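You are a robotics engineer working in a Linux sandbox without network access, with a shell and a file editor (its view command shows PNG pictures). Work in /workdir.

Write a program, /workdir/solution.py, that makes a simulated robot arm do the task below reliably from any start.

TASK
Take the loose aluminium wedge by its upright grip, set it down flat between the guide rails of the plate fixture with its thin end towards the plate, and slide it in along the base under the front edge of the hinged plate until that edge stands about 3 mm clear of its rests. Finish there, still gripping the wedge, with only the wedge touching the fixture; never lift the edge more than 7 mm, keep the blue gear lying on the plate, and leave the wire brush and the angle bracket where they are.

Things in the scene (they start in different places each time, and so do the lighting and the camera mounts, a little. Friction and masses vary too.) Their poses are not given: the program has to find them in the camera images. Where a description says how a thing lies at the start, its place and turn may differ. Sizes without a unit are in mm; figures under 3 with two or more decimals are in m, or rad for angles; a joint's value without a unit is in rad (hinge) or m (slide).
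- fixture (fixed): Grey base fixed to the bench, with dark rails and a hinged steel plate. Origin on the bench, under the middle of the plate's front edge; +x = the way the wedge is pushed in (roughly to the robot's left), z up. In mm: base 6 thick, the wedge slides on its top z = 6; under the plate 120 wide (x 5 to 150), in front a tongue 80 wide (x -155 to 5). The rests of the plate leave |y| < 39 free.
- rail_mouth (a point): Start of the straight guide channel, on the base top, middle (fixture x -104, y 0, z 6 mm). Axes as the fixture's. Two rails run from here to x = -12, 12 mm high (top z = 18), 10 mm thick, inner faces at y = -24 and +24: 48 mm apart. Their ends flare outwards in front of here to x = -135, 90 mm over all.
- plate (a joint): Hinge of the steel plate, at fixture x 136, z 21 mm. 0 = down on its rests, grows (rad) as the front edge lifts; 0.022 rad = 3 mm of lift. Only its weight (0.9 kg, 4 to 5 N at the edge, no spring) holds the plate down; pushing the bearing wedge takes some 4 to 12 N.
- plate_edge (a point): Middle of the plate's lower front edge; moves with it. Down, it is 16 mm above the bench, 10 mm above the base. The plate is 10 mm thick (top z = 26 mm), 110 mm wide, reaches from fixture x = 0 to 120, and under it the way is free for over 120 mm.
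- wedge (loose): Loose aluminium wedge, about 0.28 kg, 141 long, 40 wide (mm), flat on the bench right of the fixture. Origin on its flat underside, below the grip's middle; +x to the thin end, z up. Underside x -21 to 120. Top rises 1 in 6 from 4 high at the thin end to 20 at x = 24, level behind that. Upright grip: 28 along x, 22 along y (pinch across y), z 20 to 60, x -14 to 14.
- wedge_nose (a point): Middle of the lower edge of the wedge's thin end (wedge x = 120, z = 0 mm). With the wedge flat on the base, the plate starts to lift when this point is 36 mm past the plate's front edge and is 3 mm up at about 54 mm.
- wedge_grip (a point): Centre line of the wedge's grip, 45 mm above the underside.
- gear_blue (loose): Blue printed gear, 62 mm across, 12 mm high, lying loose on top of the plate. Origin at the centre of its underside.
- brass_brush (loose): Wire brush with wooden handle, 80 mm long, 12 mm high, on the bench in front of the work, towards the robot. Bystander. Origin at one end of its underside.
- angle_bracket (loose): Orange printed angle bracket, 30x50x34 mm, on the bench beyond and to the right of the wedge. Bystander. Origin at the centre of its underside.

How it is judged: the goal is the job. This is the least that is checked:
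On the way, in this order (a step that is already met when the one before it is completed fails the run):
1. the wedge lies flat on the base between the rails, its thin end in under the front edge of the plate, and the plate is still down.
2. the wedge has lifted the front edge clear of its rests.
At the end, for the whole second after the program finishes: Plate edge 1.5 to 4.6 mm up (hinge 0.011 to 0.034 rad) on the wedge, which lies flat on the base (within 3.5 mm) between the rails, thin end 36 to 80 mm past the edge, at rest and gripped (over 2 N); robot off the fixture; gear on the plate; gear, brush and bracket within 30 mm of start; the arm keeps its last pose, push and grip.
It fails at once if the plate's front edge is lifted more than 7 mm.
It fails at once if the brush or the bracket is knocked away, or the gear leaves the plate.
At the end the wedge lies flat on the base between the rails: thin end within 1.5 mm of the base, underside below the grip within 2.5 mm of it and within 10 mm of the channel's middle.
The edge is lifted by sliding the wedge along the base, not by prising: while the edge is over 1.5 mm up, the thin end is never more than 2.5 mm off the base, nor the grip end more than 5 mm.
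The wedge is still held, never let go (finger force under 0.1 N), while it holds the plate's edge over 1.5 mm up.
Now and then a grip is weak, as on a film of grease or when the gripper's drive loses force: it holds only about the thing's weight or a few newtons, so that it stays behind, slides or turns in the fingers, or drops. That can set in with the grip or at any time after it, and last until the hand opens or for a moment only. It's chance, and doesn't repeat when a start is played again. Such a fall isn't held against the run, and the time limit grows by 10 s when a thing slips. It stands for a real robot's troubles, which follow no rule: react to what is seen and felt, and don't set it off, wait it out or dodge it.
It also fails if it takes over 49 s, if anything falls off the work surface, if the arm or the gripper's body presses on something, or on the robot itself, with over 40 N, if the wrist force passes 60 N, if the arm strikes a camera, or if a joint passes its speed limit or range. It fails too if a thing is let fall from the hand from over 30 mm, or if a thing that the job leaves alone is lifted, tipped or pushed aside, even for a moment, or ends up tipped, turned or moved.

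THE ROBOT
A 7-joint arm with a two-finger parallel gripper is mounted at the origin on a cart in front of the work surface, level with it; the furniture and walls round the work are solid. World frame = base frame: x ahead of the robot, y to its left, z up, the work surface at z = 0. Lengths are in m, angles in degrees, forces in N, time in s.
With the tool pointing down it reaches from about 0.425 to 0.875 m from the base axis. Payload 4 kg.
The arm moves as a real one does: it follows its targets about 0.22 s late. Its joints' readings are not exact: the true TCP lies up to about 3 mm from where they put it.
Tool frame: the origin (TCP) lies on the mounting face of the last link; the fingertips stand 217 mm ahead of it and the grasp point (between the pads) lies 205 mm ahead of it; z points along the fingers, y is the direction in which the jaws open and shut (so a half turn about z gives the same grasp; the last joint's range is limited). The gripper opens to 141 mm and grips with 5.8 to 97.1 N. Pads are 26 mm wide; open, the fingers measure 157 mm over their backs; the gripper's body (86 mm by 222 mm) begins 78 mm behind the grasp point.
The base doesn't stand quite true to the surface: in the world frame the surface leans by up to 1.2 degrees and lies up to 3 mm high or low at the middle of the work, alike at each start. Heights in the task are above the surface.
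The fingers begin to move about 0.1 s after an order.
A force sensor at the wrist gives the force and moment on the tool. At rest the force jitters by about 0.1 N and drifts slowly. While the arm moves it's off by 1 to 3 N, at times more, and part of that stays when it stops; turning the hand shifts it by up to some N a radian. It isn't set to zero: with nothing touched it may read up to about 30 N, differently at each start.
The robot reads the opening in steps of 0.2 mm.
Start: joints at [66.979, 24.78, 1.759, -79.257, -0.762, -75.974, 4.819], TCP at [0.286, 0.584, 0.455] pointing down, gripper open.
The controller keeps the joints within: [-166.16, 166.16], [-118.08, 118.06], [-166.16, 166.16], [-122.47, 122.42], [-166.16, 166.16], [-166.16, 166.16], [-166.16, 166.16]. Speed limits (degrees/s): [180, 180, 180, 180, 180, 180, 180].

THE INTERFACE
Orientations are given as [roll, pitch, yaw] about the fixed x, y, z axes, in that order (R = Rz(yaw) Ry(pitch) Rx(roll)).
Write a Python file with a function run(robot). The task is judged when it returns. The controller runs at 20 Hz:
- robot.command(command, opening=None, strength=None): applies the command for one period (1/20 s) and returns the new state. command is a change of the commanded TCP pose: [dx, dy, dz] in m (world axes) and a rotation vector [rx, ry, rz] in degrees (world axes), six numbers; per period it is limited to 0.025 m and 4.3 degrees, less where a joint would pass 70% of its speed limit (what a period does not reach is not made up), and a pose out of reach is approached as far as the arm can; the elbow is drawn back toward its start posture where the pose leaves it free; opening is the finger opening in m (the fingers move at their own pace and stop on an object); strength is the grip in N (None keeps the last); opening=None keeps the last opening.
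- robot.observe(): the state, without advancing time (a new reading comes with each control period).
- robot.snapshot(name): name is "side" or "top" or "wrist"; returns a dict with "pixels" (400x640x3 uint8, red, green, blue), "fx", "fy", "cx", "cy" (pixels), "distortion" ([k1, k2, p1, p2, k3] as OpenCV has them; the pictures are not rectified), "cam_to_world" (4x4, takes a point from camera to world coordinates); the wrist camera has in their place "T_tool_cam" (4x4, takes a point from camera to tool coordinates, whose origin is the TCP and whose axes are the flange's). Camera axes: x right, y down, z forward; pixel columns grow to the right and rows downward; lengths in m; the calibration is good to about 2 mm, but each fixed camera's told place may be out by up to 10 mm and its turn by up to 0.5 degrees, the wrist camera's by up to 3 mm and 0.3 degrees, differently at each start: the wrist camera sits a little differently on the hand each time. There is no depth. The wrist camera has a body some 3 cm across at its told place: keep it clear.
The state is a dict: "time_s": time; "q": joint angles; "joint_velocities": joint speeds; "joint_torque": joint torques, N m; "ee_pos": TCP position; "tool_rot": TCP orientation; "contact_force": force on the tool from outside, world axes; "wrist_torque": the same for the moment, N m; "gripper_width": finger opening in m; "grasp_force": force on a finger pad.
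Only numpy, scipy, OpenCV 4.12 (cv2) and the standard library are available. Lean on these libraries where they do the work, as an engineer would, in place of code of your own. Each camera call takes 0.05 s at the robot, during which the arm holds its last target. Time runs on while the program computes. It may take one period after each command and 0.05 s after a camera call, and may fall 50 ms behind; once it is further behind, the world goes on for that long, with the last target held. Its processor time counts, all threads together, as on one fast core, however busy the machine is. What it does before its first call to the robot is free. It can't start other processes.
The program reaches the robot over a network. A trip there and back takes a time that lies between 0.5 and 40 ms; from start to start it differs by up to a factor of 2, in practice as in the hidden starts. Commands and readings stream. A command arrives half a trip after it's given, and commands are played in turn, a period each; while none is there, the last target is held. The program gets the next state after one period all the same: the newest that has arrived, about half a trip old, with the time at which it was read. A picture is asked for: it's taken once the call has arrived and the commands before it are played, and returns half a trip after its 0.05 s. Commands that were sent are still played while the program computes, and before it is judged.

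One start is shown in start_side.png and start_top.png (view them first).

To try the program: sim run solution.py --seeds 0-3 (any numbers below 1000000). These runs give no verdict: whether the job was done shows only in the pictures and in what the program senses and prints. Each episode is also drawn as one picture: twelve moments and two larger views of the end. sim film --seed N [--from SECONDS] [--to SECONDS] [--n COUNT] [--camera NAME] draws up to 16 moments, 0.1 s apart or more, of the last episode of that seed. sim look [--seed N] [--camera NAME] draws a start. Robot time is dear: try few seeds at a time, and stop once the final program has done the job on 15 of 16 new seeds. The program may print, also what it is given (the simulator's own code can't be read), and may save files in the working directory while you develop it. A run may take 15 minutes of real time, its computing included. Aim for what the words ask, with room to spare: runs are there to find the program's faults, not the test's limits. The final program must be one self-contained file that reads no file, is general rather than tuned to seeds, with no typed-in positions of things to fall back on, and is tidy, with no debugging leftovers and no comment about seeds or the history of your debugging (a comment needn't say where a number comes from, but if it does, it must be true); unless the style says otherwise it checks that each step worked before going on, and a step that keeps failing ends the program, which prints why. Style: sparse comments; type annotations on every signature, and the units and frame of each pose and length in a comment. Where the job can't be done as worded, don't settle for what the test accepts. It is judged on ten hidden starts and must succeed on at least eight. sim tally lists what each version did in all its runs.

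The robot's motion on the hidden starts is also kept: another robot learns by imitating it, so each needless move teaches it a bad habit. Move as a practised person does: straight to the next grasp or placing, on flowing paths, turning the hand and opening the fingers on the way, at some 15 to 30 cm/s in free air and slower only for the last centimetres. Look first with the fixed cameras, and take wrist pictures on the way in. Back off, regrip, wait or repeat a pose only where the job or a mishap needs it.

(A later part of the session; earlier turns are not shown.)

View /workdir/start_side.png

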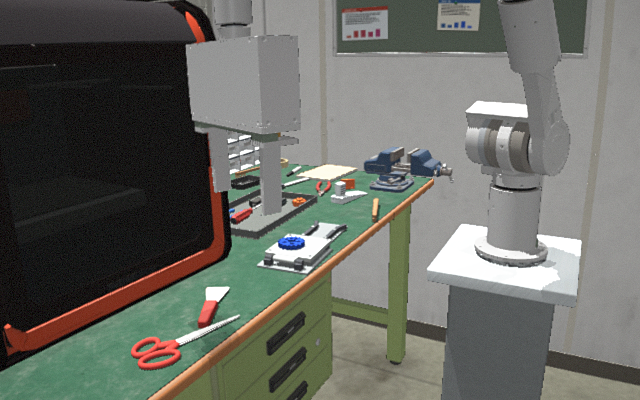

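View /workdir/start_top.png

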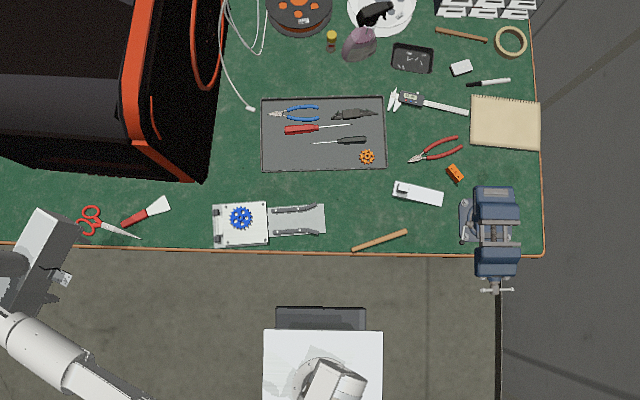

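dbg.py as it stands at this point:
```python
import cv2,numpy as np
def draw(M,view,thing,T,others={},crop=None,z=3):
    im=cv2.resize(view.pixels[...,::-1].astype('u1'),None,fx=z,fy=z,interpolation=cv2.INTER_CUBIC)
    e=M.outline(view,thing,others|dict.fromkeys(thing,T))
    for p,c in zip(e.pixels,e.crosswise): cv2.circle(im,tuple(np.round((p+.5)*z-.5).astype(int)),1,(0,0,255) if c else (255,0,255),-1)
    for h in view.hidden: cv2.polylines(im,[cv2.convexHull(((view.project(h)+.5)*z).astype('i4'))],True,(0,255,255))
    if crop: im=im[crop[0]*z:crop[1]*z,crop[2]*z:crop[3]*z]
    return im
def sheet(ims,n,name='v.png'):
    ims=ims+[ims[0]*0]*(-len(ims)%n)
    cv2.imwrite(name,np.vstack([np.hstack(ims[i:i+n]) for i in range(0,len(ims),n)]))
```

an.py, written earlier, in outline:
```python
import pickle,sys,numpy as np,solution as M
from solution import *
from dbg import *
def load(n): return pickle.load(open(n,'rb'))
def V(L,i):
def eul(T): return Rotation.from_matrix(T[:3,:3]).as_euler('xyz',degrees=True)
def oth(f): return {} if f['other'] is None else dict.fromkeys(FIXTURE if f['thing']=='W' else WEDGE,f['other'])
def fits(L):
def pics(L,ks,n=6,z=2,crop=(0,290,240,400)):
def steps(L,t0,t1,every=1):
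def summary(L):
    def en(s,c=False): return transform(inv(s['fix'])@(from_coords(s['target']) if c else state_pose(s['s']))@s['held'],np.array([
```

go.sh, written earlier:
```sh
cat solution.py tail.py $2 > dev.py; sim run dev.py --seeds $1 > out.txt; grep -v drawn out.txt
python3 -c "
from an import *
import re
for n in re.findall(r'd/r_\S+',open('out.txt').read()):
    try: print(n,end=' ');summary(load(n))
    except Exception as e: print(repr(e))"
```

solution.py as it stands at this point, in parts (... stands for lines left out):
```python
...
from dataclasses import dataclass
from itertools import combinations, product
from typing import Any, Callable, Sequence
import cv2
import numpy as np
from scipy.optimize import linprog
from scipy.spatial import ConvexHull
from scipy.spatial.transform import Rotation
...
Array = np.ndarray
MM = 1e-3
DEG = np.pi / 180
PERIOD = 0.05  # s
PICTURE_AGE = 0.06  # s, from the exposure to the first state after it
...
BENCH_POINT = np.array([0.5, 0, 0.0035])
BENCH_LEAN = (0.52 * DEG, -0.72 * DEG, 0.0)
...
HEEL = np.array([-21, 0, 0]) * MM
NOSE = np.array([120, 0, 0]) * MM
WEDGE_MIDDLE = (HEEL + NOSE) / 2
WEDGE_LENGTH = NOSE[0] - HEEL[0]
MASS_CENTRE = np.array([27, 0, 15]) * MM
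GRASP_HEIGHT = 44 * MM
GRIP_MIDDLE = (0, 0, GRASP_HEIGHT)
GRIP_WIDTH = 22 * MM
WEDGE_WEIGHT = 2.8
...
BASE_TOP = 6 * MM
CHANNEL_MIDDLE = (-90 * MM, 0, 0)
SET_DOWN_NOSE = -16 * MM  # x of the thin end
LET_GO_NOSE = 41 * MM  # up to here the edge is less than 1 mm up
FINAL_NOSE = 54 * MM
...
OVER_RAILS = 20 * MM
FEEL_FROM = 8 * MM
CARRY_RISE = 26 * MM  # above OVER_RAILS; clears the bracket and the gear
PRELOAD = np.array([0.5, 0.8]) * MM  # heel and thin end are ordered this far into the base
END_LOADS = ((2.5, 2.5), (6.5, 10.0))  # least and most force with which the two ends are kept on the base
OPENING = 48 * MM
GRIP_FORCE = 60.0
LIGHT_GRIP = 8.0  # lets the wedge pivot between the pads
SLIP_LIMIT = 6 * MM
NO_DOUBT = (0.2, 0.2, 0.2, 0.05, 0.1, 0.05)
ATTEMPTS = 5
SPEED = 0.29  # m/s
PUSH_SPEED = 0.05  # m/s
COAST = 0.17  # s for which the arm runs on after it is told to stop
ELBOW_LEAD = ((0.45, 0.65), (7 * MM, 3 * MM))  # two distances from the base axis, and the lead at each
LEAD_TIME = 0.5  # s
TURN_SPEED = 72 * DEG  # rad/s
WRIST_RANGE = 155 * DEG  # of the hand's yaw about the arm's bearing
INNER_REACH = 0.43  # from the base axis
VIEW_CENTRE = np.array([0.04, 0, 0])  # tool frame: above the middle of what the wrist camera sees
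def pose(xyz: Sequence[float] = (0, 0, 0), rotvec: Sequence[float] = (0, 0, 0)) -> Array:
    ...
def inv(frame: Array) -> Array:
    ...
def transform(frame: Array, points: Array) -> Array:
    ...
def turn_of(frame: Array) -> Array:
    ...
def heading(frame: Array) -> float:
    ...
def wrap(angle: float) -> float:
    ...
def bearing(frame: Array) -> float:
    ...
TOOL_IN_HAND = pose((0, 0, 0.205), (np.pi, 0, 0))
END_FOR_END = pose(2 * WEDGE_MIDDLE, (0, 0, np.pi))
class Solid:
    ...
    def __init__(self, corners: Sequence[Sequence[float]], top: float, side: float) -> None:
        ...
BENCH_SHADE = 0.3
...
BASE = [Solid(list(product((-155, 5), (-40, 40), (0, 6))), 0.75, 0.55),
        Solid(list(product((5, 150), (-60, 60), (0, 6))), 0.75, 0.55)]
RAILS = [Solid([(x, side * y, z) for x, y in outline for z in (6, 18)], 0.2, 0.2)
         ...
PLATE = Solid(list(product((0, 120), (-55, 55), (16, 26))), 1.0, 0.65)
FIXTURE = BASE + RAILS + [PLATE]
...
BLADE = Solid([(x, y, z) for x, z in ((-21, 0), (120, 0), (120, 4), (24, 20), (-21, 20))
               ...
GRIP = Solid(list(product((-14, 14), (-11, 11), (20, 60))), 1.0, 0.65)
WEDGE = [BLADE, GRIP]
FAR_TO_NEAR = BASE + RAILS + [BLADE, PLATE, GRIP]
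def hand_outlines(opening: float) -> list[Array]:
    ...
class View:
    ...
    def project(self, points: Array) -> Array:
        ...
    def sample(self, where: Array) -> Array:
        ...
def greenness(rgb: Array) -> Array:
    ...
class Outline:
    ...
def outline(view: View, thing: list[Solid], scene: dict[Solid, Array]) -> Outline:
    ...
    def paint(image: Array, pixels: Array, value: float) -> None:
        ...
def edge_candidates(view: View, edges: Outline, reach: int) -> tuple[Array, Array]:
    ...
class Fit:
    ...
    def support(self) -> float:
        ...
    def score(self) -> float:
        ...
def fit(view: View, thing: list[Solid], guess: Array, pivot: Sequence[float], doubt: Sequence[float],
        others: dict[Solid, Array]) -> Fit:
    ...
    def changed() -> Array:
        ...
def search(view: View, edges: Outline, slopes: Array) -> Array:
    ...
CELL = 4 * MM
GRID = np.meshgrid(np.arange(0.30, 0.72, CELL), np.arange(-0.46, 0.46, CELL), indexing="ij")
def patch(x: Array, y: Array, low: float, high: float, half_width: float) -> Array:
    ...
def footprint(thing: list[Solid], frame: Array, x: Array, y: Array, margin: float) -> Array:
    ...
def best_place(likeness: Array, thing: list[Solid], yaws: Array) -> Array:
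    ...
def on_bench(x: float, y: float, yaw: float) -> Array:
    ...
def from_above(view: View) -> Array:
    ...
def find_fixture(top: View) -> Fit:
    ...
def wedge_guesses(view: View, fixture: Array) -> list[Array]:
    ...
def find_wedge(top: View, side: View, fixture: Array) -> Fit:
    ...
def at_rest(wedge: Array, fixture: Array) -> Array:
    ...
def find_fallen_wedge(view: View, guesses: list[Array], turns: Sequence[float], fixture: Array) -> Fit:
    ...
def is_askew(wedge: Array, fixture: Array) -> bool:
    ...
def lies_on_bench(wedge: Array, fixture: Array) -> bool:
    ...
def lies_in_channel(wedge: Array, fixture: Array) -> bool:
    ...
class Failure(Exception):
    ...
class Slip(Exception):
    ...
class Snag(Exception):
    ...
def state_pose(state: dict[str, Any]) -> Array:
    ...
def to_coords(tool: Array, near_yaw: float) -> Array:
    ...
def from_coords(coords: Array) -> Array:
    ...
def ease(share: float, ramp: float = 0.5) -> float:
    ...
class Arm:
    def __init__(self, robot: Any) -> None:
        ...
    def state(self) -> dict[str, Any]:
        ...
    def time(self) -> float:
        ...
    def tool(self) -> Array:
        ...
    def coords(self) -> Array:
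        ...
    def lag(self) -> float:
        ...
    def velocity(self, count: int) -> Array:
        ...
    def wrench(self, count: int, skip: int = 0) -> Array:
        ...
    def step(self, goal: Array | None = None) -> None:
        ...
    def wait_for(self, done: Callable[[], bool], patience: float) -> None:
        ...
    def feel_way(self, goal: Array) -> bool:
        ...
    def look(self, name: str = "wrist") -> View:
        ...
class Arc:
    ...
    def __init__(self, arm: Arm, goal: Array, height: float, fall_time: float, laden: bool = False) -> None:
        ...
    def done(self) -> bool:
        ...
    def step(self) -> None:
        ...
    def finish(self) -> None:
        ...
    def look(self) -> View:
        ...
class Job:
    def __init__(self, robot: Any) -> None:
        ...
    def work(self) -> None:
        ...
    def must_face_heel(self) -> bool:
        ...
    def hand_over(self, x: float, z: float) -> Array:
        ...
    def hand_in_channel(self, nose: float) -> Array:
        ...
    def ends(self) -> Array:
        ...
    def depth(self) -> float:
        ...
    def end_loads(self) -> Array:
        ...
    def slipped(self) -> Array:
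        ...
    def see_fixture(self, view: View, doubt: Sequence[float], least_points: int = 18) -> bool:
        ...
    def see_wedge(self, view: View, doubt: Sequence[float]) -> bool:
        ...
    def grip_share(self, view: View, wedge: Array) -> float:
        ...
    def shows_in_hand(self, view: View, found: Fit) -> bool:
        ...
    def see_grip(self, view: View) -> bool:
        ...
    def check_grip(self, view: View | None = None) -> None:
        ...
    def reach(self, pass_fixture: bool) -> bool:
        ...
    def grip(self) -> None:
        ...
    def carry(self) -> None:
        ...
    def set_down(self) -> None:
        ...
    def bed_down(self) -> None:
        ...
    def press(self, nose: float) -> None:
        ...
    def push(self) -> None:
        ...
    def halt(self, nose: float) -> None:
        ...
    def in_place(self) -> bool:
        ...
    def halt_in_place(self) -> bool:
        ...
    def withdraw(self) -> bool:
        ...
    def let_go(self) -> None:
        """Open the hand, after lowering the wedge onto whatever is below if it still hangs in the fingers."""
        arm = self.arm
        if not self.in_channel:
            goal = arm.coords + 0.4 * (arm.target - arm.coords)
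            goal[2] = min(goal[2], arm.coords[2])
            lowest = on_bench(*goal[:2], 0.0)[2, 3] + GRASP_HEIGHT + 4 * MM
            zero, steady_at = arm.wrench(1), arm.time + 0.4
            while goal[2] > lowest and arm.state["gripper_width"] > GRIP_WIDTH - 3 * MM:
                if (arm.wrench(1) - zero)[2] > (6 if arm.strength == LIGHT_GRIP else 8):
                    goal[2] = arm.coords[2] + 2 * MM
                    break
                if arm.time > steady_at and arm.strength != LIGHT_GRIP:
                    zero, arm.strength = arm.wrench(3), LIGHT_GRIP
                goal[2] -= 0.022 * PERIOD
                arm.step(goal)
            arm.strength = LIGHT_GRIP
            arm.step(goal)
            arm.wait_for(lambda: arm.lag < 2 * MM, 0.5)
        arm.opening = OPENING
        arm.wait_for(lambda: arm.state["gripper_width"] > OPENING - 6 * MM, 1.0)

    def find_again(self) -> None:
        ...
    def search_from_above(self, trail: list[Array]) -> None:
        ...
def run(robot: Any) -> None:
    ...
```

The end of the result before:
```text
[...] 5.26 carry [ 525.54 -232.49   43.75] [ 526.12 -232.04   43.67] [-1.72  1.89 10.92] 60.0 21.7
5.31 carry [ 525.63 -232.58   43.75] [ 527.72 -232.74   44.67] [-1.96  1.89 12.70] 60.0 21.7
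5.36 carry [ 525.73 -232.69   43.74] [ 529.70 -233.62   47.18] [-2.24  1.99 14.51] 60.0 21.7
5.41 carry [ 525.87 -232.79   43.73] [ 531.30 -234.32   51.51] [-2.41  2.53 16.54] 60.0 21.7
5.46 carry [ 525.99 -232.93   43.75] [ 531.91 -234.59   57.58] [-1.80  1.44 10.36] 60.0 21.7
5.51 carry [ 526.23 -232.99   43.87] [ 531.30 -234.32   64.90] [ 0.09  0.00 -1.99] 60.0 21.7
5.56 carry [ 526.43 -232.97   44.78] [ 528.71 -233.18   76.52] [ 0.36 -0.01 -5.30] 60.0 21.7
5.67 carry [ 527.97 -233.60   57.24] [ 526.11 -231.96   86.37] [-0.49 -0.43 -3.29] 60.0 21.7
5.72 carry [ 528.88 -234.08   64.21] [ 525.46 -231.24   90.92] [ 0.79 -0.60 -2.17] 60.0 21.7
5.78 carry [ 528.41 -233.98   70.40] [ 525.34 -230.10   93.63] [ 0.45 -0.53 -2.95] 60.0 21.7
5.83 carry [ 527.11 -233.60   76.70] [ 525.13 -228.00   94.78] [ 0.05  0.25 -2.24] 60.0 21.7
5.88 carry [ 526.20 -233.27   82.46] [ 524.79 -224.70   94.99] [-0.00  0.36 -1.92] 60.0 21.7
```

```bash
cd /workdir && awk 'length>120' solution.py; sim run solution.py --seeds 311,400-407 | grep -v "drawn\|printed"; sim tally | tail -1
```

```text
seed 311: ran (14.37 s, 0.11 s of it while the program computed)
  peaks (forces smoothed over 0.04 s; joint_speed as a share of its limit): {'wrist_N': 18.72, 'joint_speed': 0.35}
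    Done: the thin end is 53.9 mm past the plate's edge.
seed 400: ran (14.17 s, 0.08 s of it while the program computed)
  peaks (forces smoothed over 0.04 s; joint_speed as a share of its limit): {'wrist_N': 13.2, 'joint_speed': 0.27}
    Done: the thin end is 53.5 mm past the plate's edge.
seed 401: ran (14.22 s, 0.09 s of it while the program computed)
  peaks (forces smoothed over 0.04 s; joint_speed as a share of its limit): {'wrist_N': 23.37, 'joint_speed': 0.36}
    Done: the thin end is 53.7 mm past the plate's edge.
seed 402: ran (13.26 s, 0.12 s of it while the program computed)
  peaks (forces smoothed over 0.04 s; joint_speed as a share of its limit): {'wrist_N': 14.41, 'joint_speed': 0.28}
    Done: the thin end is 54.2 mm past the plate's edge.
seed 403: ran (13.14 s, 0.11 s of it while the program computed)
  peaks (forces smoothed over 0.04 s; joint_speed as a share of its limit): {'wrist_N': 13.58, 'joint_speed': 0.53}
    Done: the thin end is 53.5 mm past the plate's edge.
seed 404: ran (14.07 s, 0.11 s of it while the program computed)
  peaks (forces smoothed over 0.04 s; joint_speed as a share of its limit): {'wrist_N': 8.87, 'joint_speed': 0.45}
    Done: the thin end is 54.9 mm past the plate's edge.
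seed 405: ran (14.31 s, 0.09 s of it while the program computed)
  peaks (forces smoothed over 0.04 s; joint_speed as a share of its limit): {'wrist_N': 10.36, 'joint_speed': 0.28}
    Done: the thin end is 53.9 mm past the plate's edge.
seed 406: ran (13.33 s, 0.12 s of it while the program computed)
  peaks (forces smoothed over 0.04 s; joint_speed as a share of its limit): {'wrist_N': 10.92, 'joint_speed': 0.52}
    Done: the thin end is 54.6 mm past the plate's edge.
seed 407: ran (14.11 s, 0.1 s of it while the program computed)
  peaks (forces smoothed over 0.04 s; joint_speed as a share of its limit): {'wrist_N': 14.95, 'joint_speed': 0.37}
    Done: the thin end is 54.2 mm past the plate's edge.
9 run
version 19, solution.py as it stands: 9 runs, on seeds 311,400-407; peak wrist force 23 N, highest fall 0 mm, largest shift of a thing to be left alone 2 mm
```

```bash
cd /workdir && sim run solution.py --seeds 408-415 | grep -v "drawn\|printed"; sim tally | tail -1
S="311 $(seq 400 415)"; for s in $S; do sim film --seed $s --n 2 --camera top; done > films.txt 2>&1
python3 -c "
import cv2,re,glob,os,numpy as np
I=[];J=[]
for f in re.findall(r'/workdir\S+png',open('films.txt').read()):
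    s=f[-7:-4];i=cv2.imread(f);a,b=i[:,:600],i[:,600:]
    d=np.clip(cv2.absdiff(a,b).astype(int)*3+b*.25,0,255).astype('u1')[130:310,270:500]
    d=cv2.resize(d,None,fx=1.5,fy=1.5,interpolation=0);cv2.putText(d,s,(5,25),0,.8,(0,255,255),2);I.append(d)
    g=max(glob.glob('pics/film_*_%s.png'%s),key=os.path.getmtime);e=cv2.imread(g)[675:1000,140:460].copy();cv2.putText(e,s,(5,25),0,.8,(0,255,255),2);J.append(e)
from dbg import sheet
sheet(I,6,'v.png');sheet(J,6,'v2.png')"
```

View /workdir/v.png

View /workdir/v2.png

```text
seed 408: ran (14.17 s, 0.11 s of it while the program computed)
  peaks (forces smoothed over 0.04 s; joint_speed as a share of its limit): {'wrist_N': 16.17, 'joint_speed': 0.28}
    Done: the thin end is 53.3 mm past the plate's edge.
seed 409: ran (13.51 s, 0.1 s of it while the program computed)
  peaks (forces smoothed over 0.04 s; joint_speed as a share of its limit): {'wrist_N': 22.95, 'joint_speed': 0.35}
    Done: the thin end is 53.9 mm past the plate's edge.
seed 410: ran (14.43 s, 0.11 s of it while the program computed)
  peaks (forces smoothed over 0.04 s; joint_speed as a share of its limit): {'wrist_N': 9.19, 'joint_speed': 0.38}
    Done: the thin end is 54.4 mm past the plate's edge.
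seed 411: ran (14.31 s, 0.08 s of it while the program computed)
  peaks (forces smoothed over 0.04 s; joint_speed as a share of its limit): {'wrist_N': 15.66, 'joint_speed': 0.24}
    Done: the thin end is 53.9 mm past the plate's edge.
seed 412: ran (14.17 s, 0.11 s of it while the program computed)
  peaks (forces smoothed over 0.04 s; joint_speed as a share of its limit): {'wrist_N': 15.11, 'joint_speed': 0.61}
    Done: the thin end is 53.8 mm past the plate's edge.
seed 413: ran (14.79 s, 0.1 s of it while the program computed)
  peaks (forces smoothed over 0.04 s; joint_speed as a share of its limit): {'wrist_N': 16.11, 'joint_speed': 0.38}
    Done: the thin end is 53.7 mm past the plate's edge.
seed 414: ran (18.17 s, 0.28 s of it while the program computed)
  peaks (forces smoothed over 0.04 s; joint_speed as a share of its limit): {'wrist_N': 22.85, 'joint_speed': 0.33}
    6.1 s: the wedge has moved in the fingers
    Done: the thin end is 53.6 mm past the plate's edge.
seed 415: ran (13.86 s, 0.12 s of it while the program computed)
  peaks (forces smoothed over 0.04 s; joint_speed as a share of its limit): {'wrist_N': 11.64, 'joint_speed': 0.45}
    Done: the thin end is 54.4 mm past the plate's edge.
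8 run
version 19, solution.py as it stands: 17 runs, on seeds 311,400-415; peak wrist force 23 N, highest fall 10 mm, largest shift of a thing to be left alone 2 mm
```

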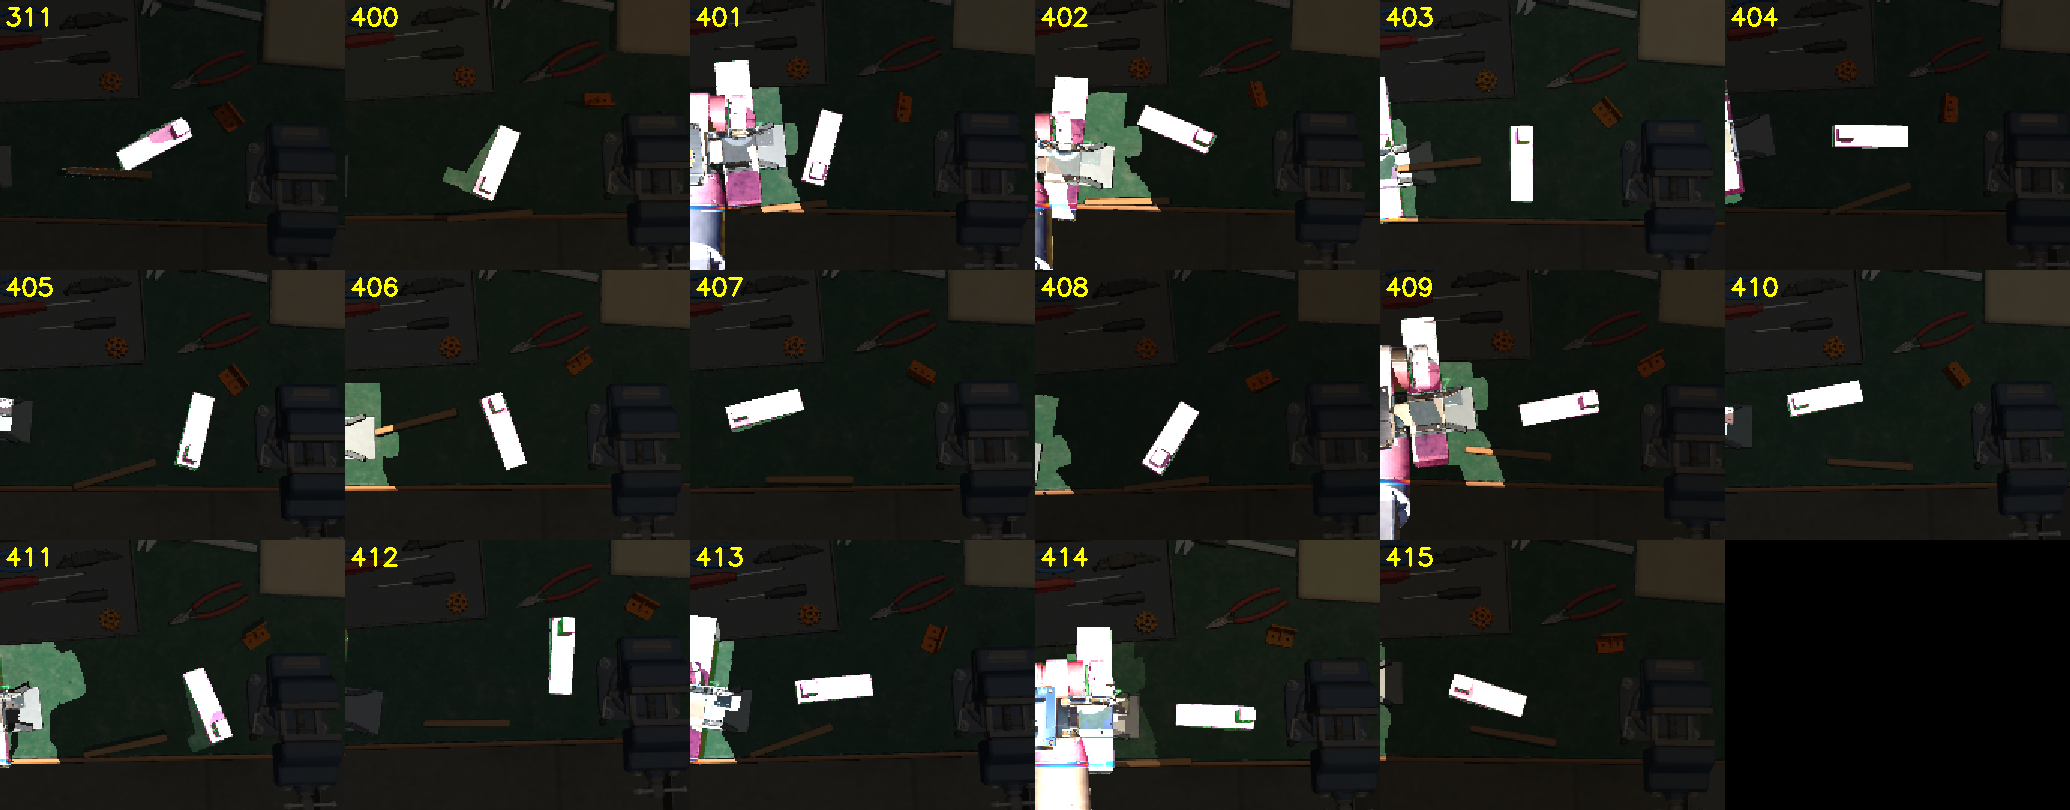

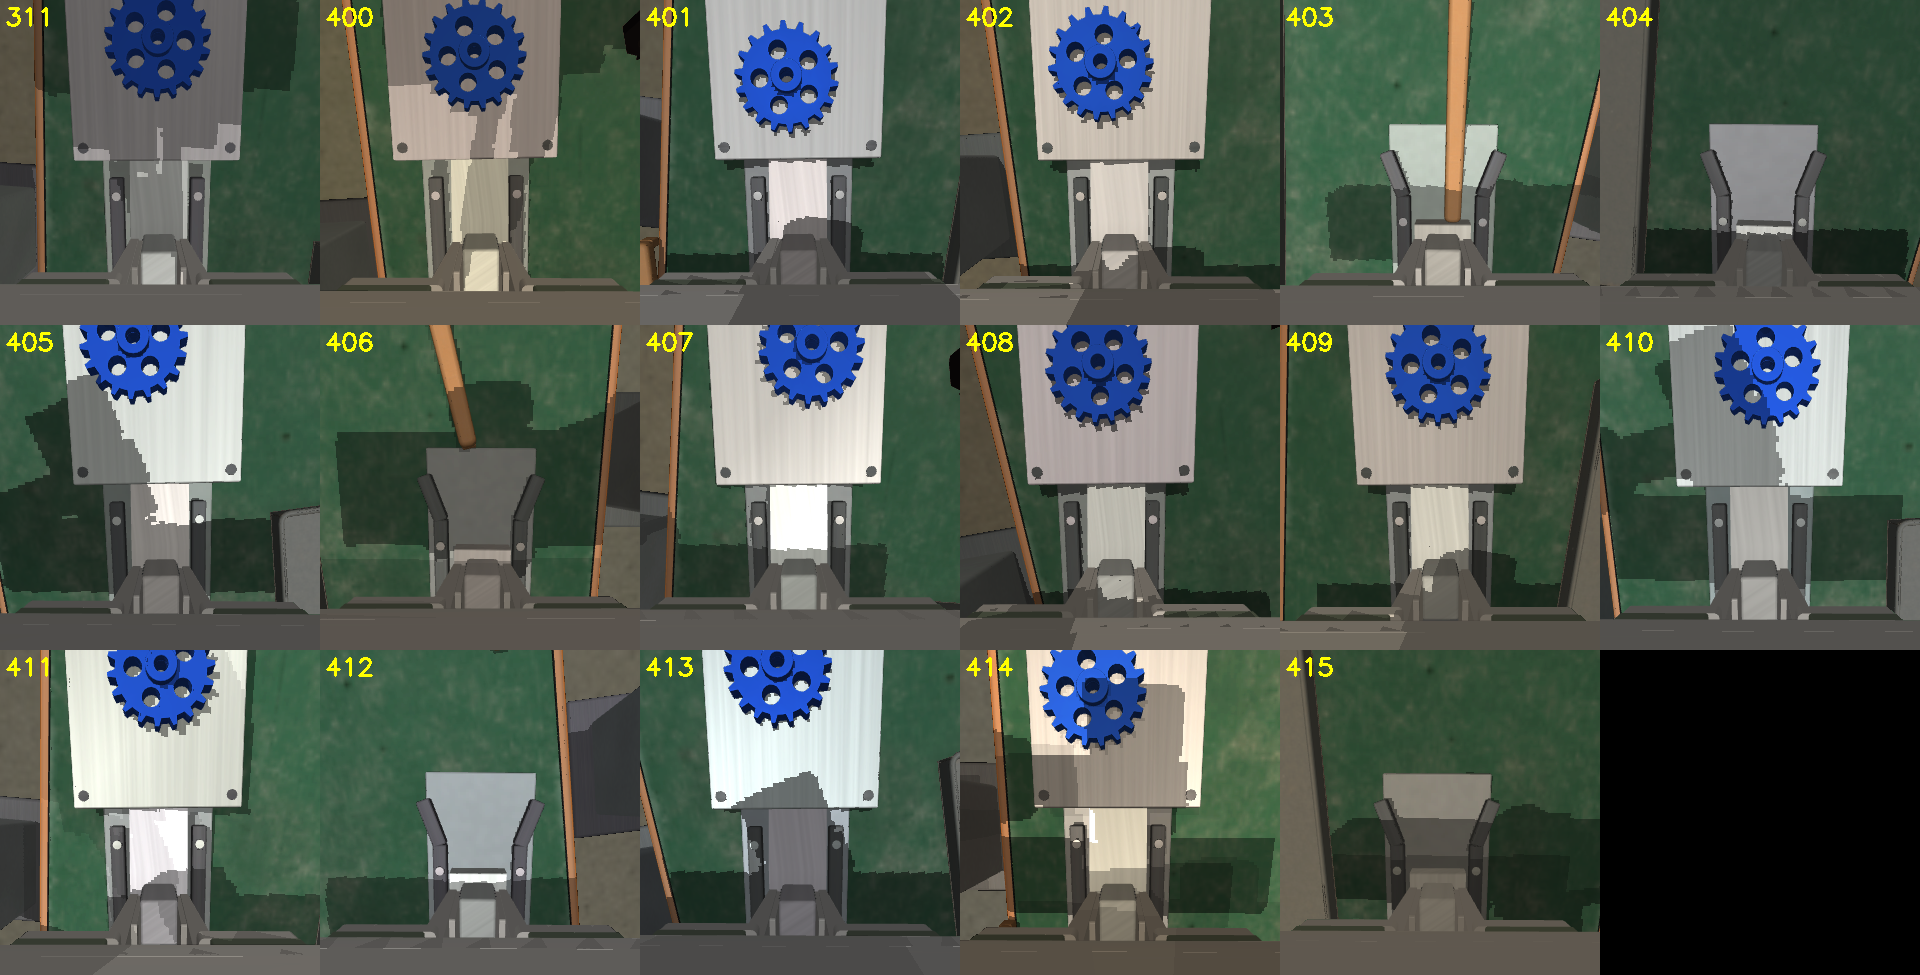

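```bash
cd /workdir && sim film --seed 414 --from 4.8 --to 9.3 --n 16 --camera wrist > f.txt; cp $(grep -o '/workdir\S*png' f.txt) v.png; python3 -m pyflakes solution.py 2>/dev/null; grep -n -i "seed\|debug\|open(" solution.py; wc -l solution.py
```

View /workdir/v.png

```text
1004 solution.py
```

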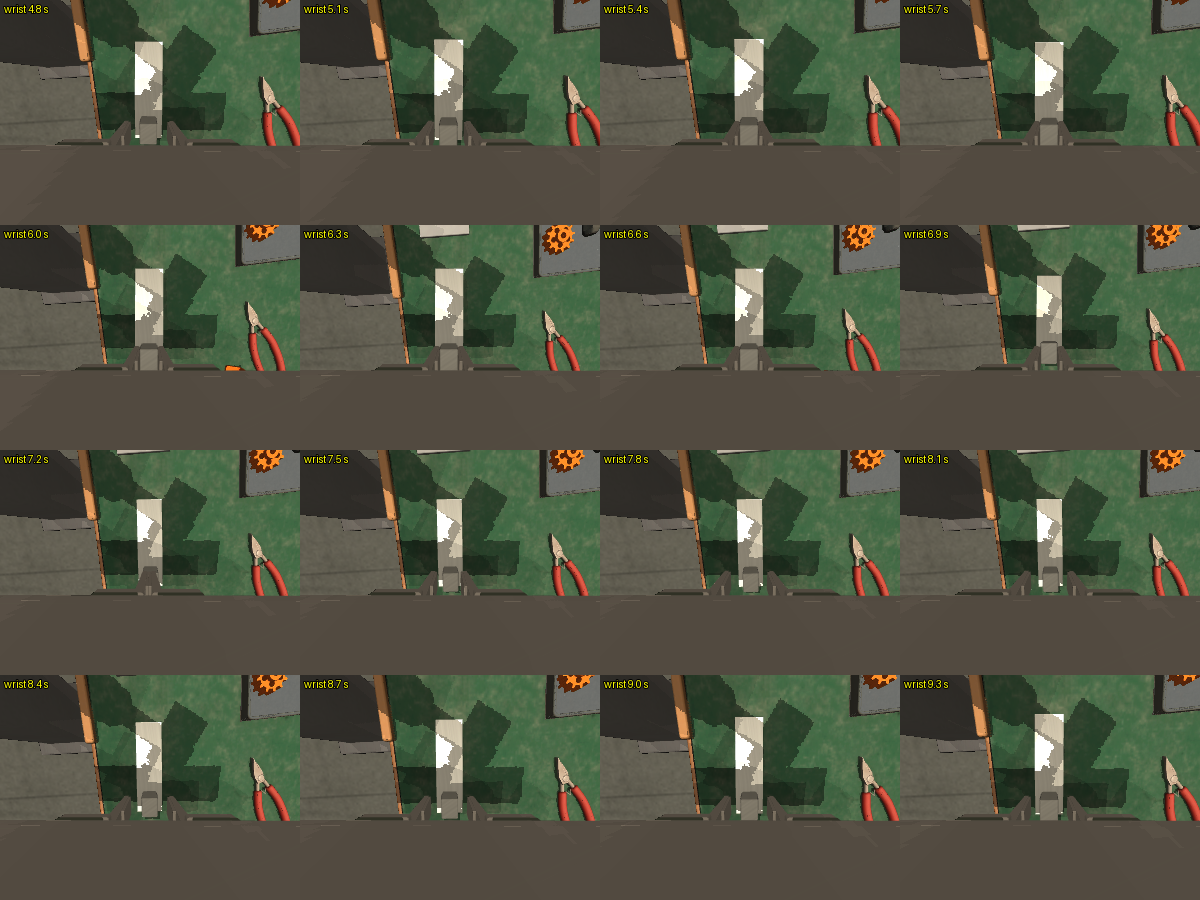

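```bash
cd /workdir && cp solution.py solution_v19.bak && python3 - <<'E'
s=open('solution.py').read()
old=s[s.index("            zero, steady_at = arm.wrench(1)"):s.index("                goal[2] -= 0.022 * PERIOD")]
s=s.replace(old,'''            zero, steps = arm.wrench(1), 0
            while goal[2] > lowest and arm.state["gripper_width"] > GRIP_WIDTH - 3 * MM:
                support = (arm.wrench(1) - zero)[2]
                if support > 7:
                    goal[2] = arm.coords[2] + 2 * MM
                    break
                steps += 1
                if steps == 8:  # by now the arm sinks steadily
                    zero = arm.wrench(3)
                elif steps > 8 and support > 2.5:
                    arm.strength = LIGHT_GRIP
''')
open('solution.py','w').write(s)
E
cat > t13.py <<'E'
from an import *
import re
L=load(re.findall(r'd/r_\S+',open('out.txt').read())[0]);S=[s for s in L['steps'] if s['phase']=='let_go'];z=S[0]['s']['contact_force'][2]
print(' '.join('%.0f/%.0f/%.0f'%(to_coords(state_pose(s['s']),0)[2]*1e3,s['s']['contact_force'][2]-z,s['s']['grasp_force']) for s in S))
E
echo '[{"phase":"set_down","when":"dt>0.1","strength":5.8,"dur":0.1,"hide":false}]' > inj.json && bash go.sh 414 inject.py; python3 t13.py
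echo '[{"phase":"carry","when":"dt>1.6","strength":5.8,"dur":0.3,"hide":false}]' > inj.json && bash go.sh 27 inject.py; python3 t13.py;  sim tally | tail -2
```

```text
seed 414: ran (17.44 s, 0.24 s of it while the program computed)
  peaks (forces smoothed over 0.04 s; joint_speed as a share of its limit): {'wrist_N': 26.88, 'joint_speed': 0.33}
  printed:
    INJECT {'phase': 'set_down', 'when': 'dt>0.1', 'strength': 5.8, 'dur': 0.1, 'hide': False} 7.725
    7.8 s: the fingers have lost force
    Done: the thin end is 54.4 mm past the plate's edge.
    [('reach', 0.12), ('grip', 4.88), ('carry', 5.28), ('set_down', 7.61), ('let_go', 7.78), ('find_again', 9.62), ('grip', 10.24), ('bed_down', 10.65), ('push', 11.5)] end 16.14 backwards False
    d/r_444_-283_47.pkl
1 run
d/r_444_-283_47.pkl onset 36.1 entry|y| None touch [1.75 0.82] after: depth 54.3..54.4 y 1.8 dz [-0.21  0.13] minload [22.13  4.58] plate 3.6 stay 0.52 q4 -120.7 q7 124
71/0/6 70/-1/60 70/-0/60 69/-0/60 69/-0/60 68/-0/60 67/-0/60 66/-0/60 65/-0/60 64/-1/60 63/-0/60 62/-1/60 61/-0/60 60/-0/60 59/0/60 57/0/36 56/1/23 55/1/22 54/2/22 54/18/8 54/19/8 53/19/8 52/19/8 52/19/8 52/19/8 52/19/8 52/19/8 52/19/8 52/19/8 52/19/8 52/19/8 52/19/8 52/19/8 51/1/0 50/3/0 50/2/0 50/2/0
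seed 27: ran (21.45 s, 0.34 s of it while the program computed)
  peaks (forces smoothed over 0.04 s; joint_speed as a share of its limit): {'wrist_N': 18.88, 'joint_speed': 0.52}
  printed:
    INJECT {'phase': 'carry', 'when': 'dt>1.6', 'strength': 5.8, 'dur': 0.3, 'hide': False} 6.5417
    6.6 s: the fingers have lost force
    10.4 s: the fingers have lost force
    Done: the thin end is 54.0 mm past the plate's edge.
    [('reach', 0.12), ('grip', 4.47), ('carry', 4.88), ('let_go', 6.59), ('find_again', 9.19), ('grip', 9.87), ('carry', 10.28), ('let_go', 10.43), ('find_again', 10.78), ('grip', 11.38), ('carry', 11.79), ('set_down', 14.47), ('bed_down', 15.72), ('push', 15.78)] end 20.15 backwards True
    d/r_431_-207_48.pkl
1 run
d/r_431_-207_48.pkl onset 34.2 entry|y| [0.01 0.33] touch [4.10 4.17] after: depth 53.9..54.0 y 0.8 dz [ 0.07 -0.65] minload [15.70  5.47] plate nan stay 0.82 q4 -117.3 q7 89
97/0/6 97/0/6 97/1/6 97/0/6 96/1/6 96/0/60 95/2/60 94/1/60 93/1/60 92/1/60 91/1/60 90/1/60 88/1/60 87/1/60 85/1/60 84/1/60 83/1/60 82/1/60 80/1/60 79/1/60 78/0/60 77/1/60 76/0/60 75/1/60 74/1/60 73/1/60 71/1/60 70/0/60 69/1/60 68/0/60 67/0/60 66/0/60 65/1/60 64/0/60 63/0/60 62/1/60 60/1/60 59/1/60 58/0/60 57/0/60 56/0/60 55/1/60 54/3/8 53/2/8 52/2/8 51/2/8 51/2/8 51/2/8 51/3/0 51/3/0 50/3/0 50/4/0 46/6/8 46/2/8 46/3/8 46/3/0 46/3/0 46/3/0 46/3/0
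version 20, dev.py: 2 runs, on seeds 27,414; peak wrist force 27 N, highest fall 0 mm, largest shift of a thing to be left alone 2 mm
The program as it stands hasn't run.
```

```bash
cd /workdir && sim run solution.py --seeds 500-507 | grep -v "drawn\|printed"; sim tally | tail -1
```

```text
seed 500: ran (14.79 s, 0.1 s of it while the program computed)
  peaks (forces smoothed over 0.04 s; joint_speed as a share of its limit): {'wrist_N': 11.93, 'joint_speed': 0.34}
    Done: the thin end is 53.5 mm past the plate's edge.
seed 501: ran (13.69 s, 0.1 s of it while the program computed)
  peaks (forces smoothed over 0.04 s; joint_speed as a share of its limit): {'wrist_N': 27.64, 'joint_speed': 0.34}
    Done: the thin end is 53.7 mm past the plate's edge.
seed 502: ran (14.0 s, 0.11 s of it while the program computed)
  peaks (forces smoothed over 0.04 s; joint_speed as a share of its limit): {'wrist_N': 19.81, 'joint_speed': 0.53}
    Done: the thin end is 53.3 mm past the plate's edge.
seed 503: ran (14.28 s, 0.11 s of it while the program computed)
  peaks (forces smoothed over 0.04 s; joint_speed as a share of its limit): {'wrist_N': 15.9, 'joint_speed': 0.5}
    Done: the thin end is 54.3 mm past the plate's edge.
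seed 504: ran (15.43 s, 0.24 s of it while the program computed)
  peaks (forces smoothed over 0.04 s; joint_speed as a share of its limit): {'wrist_N': 16.53, 'joint_speed': 0.48}
    5.4 s: the fingers have lost force
    Done: the thin end is 53.5 mm past the plate's edge.
seed 505: ran (13.45 s, 0.09 s of it while the program computed)
  peaks (forces smoothed over 0.04 s; joint_speed as a share of its limit): {'wrist_N': 11.74, 'joint_speed': 0.52}
    Done: the thin end is 54.6 mm past the plate's edge.
seed 506: ran (13.9 s, 0.12 s of it while the program computed)
  peaks (forces smoothed over 0.04 s; joint_speed as a share of its limit): {'wrist_N': 16.86, 'joint_speed': 0.42}
    Done: the thin end is 54.2 mm past the plate's edge.
seed 507: ran (13.77 s, 0.1 s of it while the program computed)
  peaks (forces smoothed over 0.04 s; joint_speed as a share of its limit): {'wrist_N': 18.96, 'joint_speed': 0.37}
    Done: the thin end is 53.3 mm past the plate's edge.
8 run
version 21, solution.py as it stands: 8 runs, on seeds 500-507; peak wrist force 28 N, highest fall 0 mm, largest shift of a thing to be left alone 2 mm
```

```bash
cd /workdir && sim run solution.py --seeds 508-515 | grep -v "drawn\|printed"; sim tally | tail -1
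for s in $(seq 500 515); do sim film --seed $s --n 2 --camera top; done > films.txt 2>&1
python3 -c "
import cv2,re,glob,os,numpy as np
I=[];J=[]
for f in re.findall(r'/workdir\S+png',open('films.txt').read()):
    s=f[-7:-4];i=cv2.imread(f);a,b=i[:,:600],i[:,600:]
    d=np.clip(cv2.absdiff(a,b).astype(int)*3+b*.25,0,255).astype('u1')[130:310,270:500]
    d=cv2.resize(d,None,fx=1.5,fy=1.5,interpolation=0);cv2.putText(d,s,(5,25),0,.8,(0,255,255),2);I.append(d)
    g=max(glob.glob('pics/film_*_%s.png'%s),key=os.path.getmtime);e=cv2.imread(g)[675:1000,140:460].copy();cv2.putText(e,s,(5,25),0,.8,(0,255,255),2);J.append(e)
from dbg import sheet
sheet(I,6,'v.png');sheet(J,6,'v2.png')"
```

View /workdir/v.png

View /workdir/v2.png

```text
seed 508: ran (14.42 s, 0.1 s of it while the program computed)
  peaks (forces smoothed over 0.04 s; joint_speed as a share of its limit): {'wrist_N': 16.06, 'joint_speed': 0.34}
    Done: the thin end is 53.4 mm past the plate's edge.
seed 509: ran (13.32 s, 0.1 s of it while the program computed)
  peaks (forces smoothed over 0.04 s; joint_speed as a share of its limit): {'wrist_N': 19.77, 'joint_speed': 0.34}
    Done: the thin end is 53.6 mm past the plate's edge.
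seed 510: ran (15.19 s, 0.11 s of it while the program computed)
  peaks (forces smoothed over 0.04 s; joint_speed as a share of its limit): {'wrist_N': 16.55, 'joint_speed': 0.45}
    7.6 s: the rails are not seen below the wedge
    Done: the thin end is 55.1 mm past the plate's edge.
seed 511: ran (15.82 s, 0.26 s of it while the program computed)
  peaks (forces smoothed over 0.04 s; joint_speed as a share of its limit): {'wrist_N': 17.51, 'joint_speed': 0.3}
    5.5 s: the fingers have lost force
    Done: the thin end is 54.1 mm past the plate's edge.
seed 512: ran (14.81 s, 0.11 s of it while the program computed)
  peaks (forces smoothed over 0.04 s; joint_speed as a share of its limit): {'wrist_N': 20.02, 'joint_speed': 0.5}
    Done: the thin end is 55.1 mm past the plate's edge.
seed 513: ran (13.21 s, 0.11 s of it while the program computed)
  peaks (forces smoothed over 0.04 s; joint_speed as a share of its limit): {'wrist_N': 13.23, 'joint_speed': 0.4}
    Done: the thin end is 55.3 mm past the plate's edge.
seed 514: ran (13.56 s, 0.1 s of it while the program computed)
  peaks (forces smoothed over 0.04 s; joint_speed as a share of its limit): {'wrist_N': 16.67, 'joint_speed': 0.29}
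    Done: the thin end is 54.3 mm past the plate's edge.
seed 515: ran (20.3 s, 0.79 s of it while the program computed)
  peaks (forces smoothed over 0.04 s; joint_speed as a share of its limit): {'wrist_N': 13.78, 'joint_speed': 0.33}
    6.8 s: the fingers have lost force
    Done: the thin end is 54.0 mm past the plate's edge.
8 run
version 21, solution.py as it stands: 16 runs, on seeds 500-515; peak wrist force 28 N, highest fall 11 mm, largest shift of a thing to be left alone 2 mm
```

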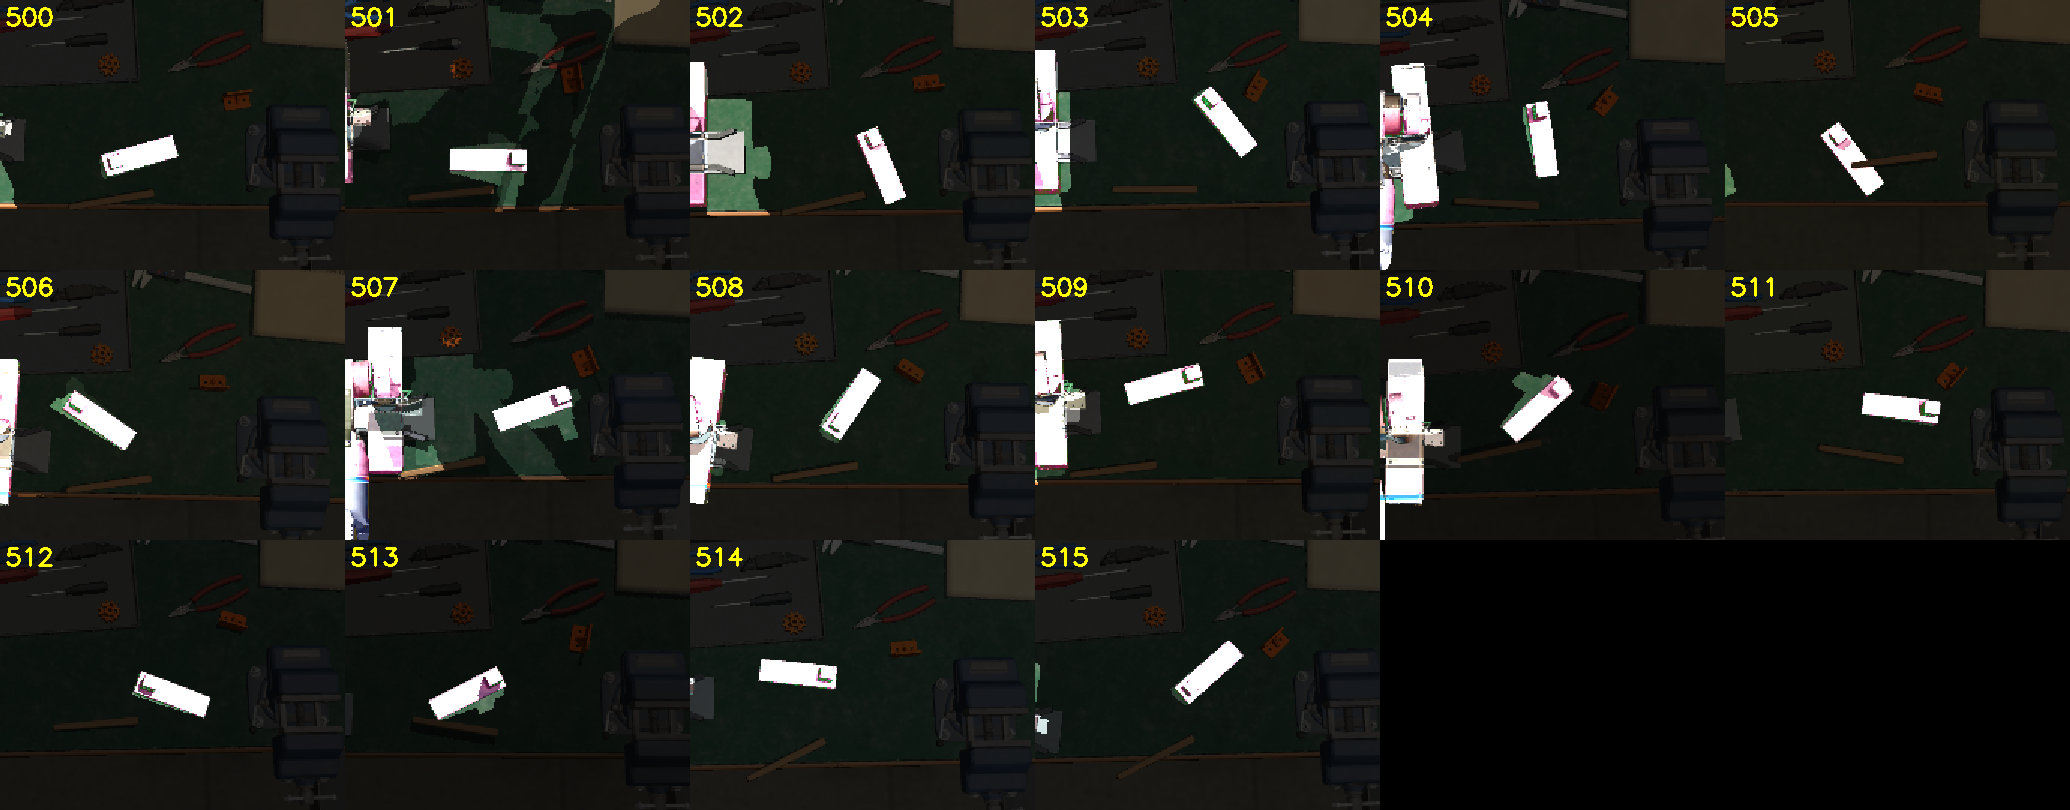

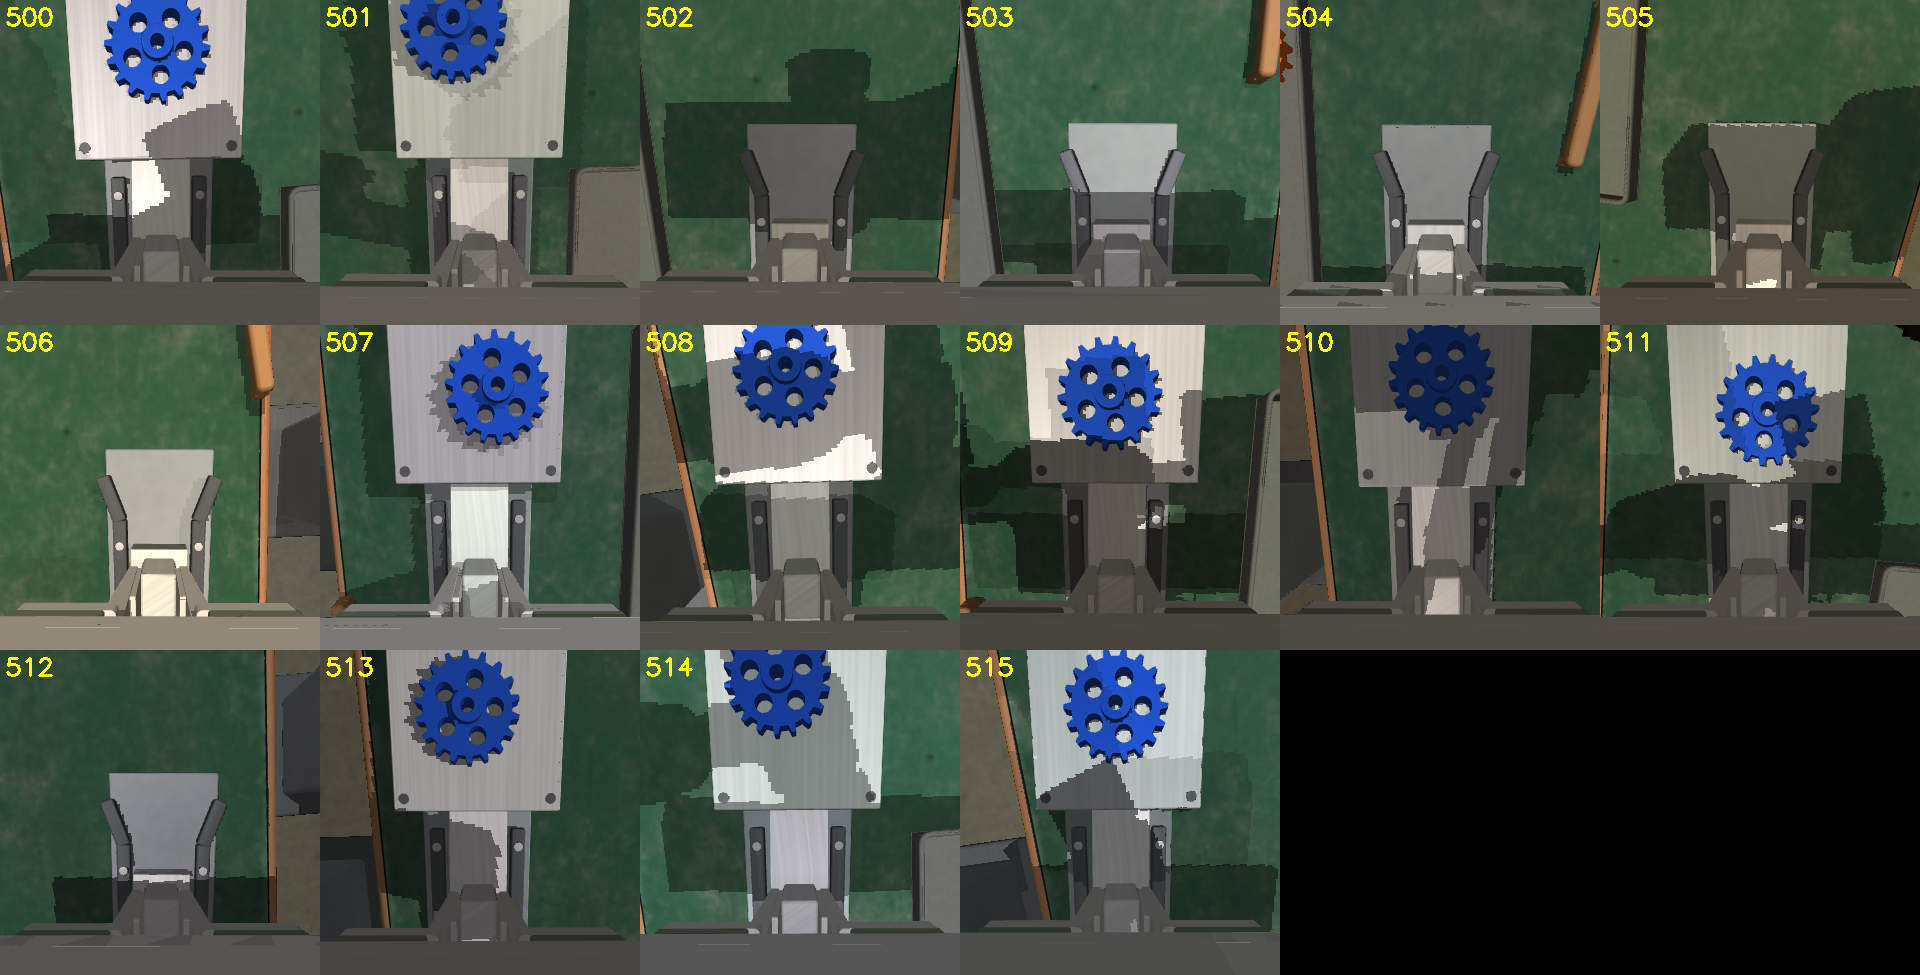

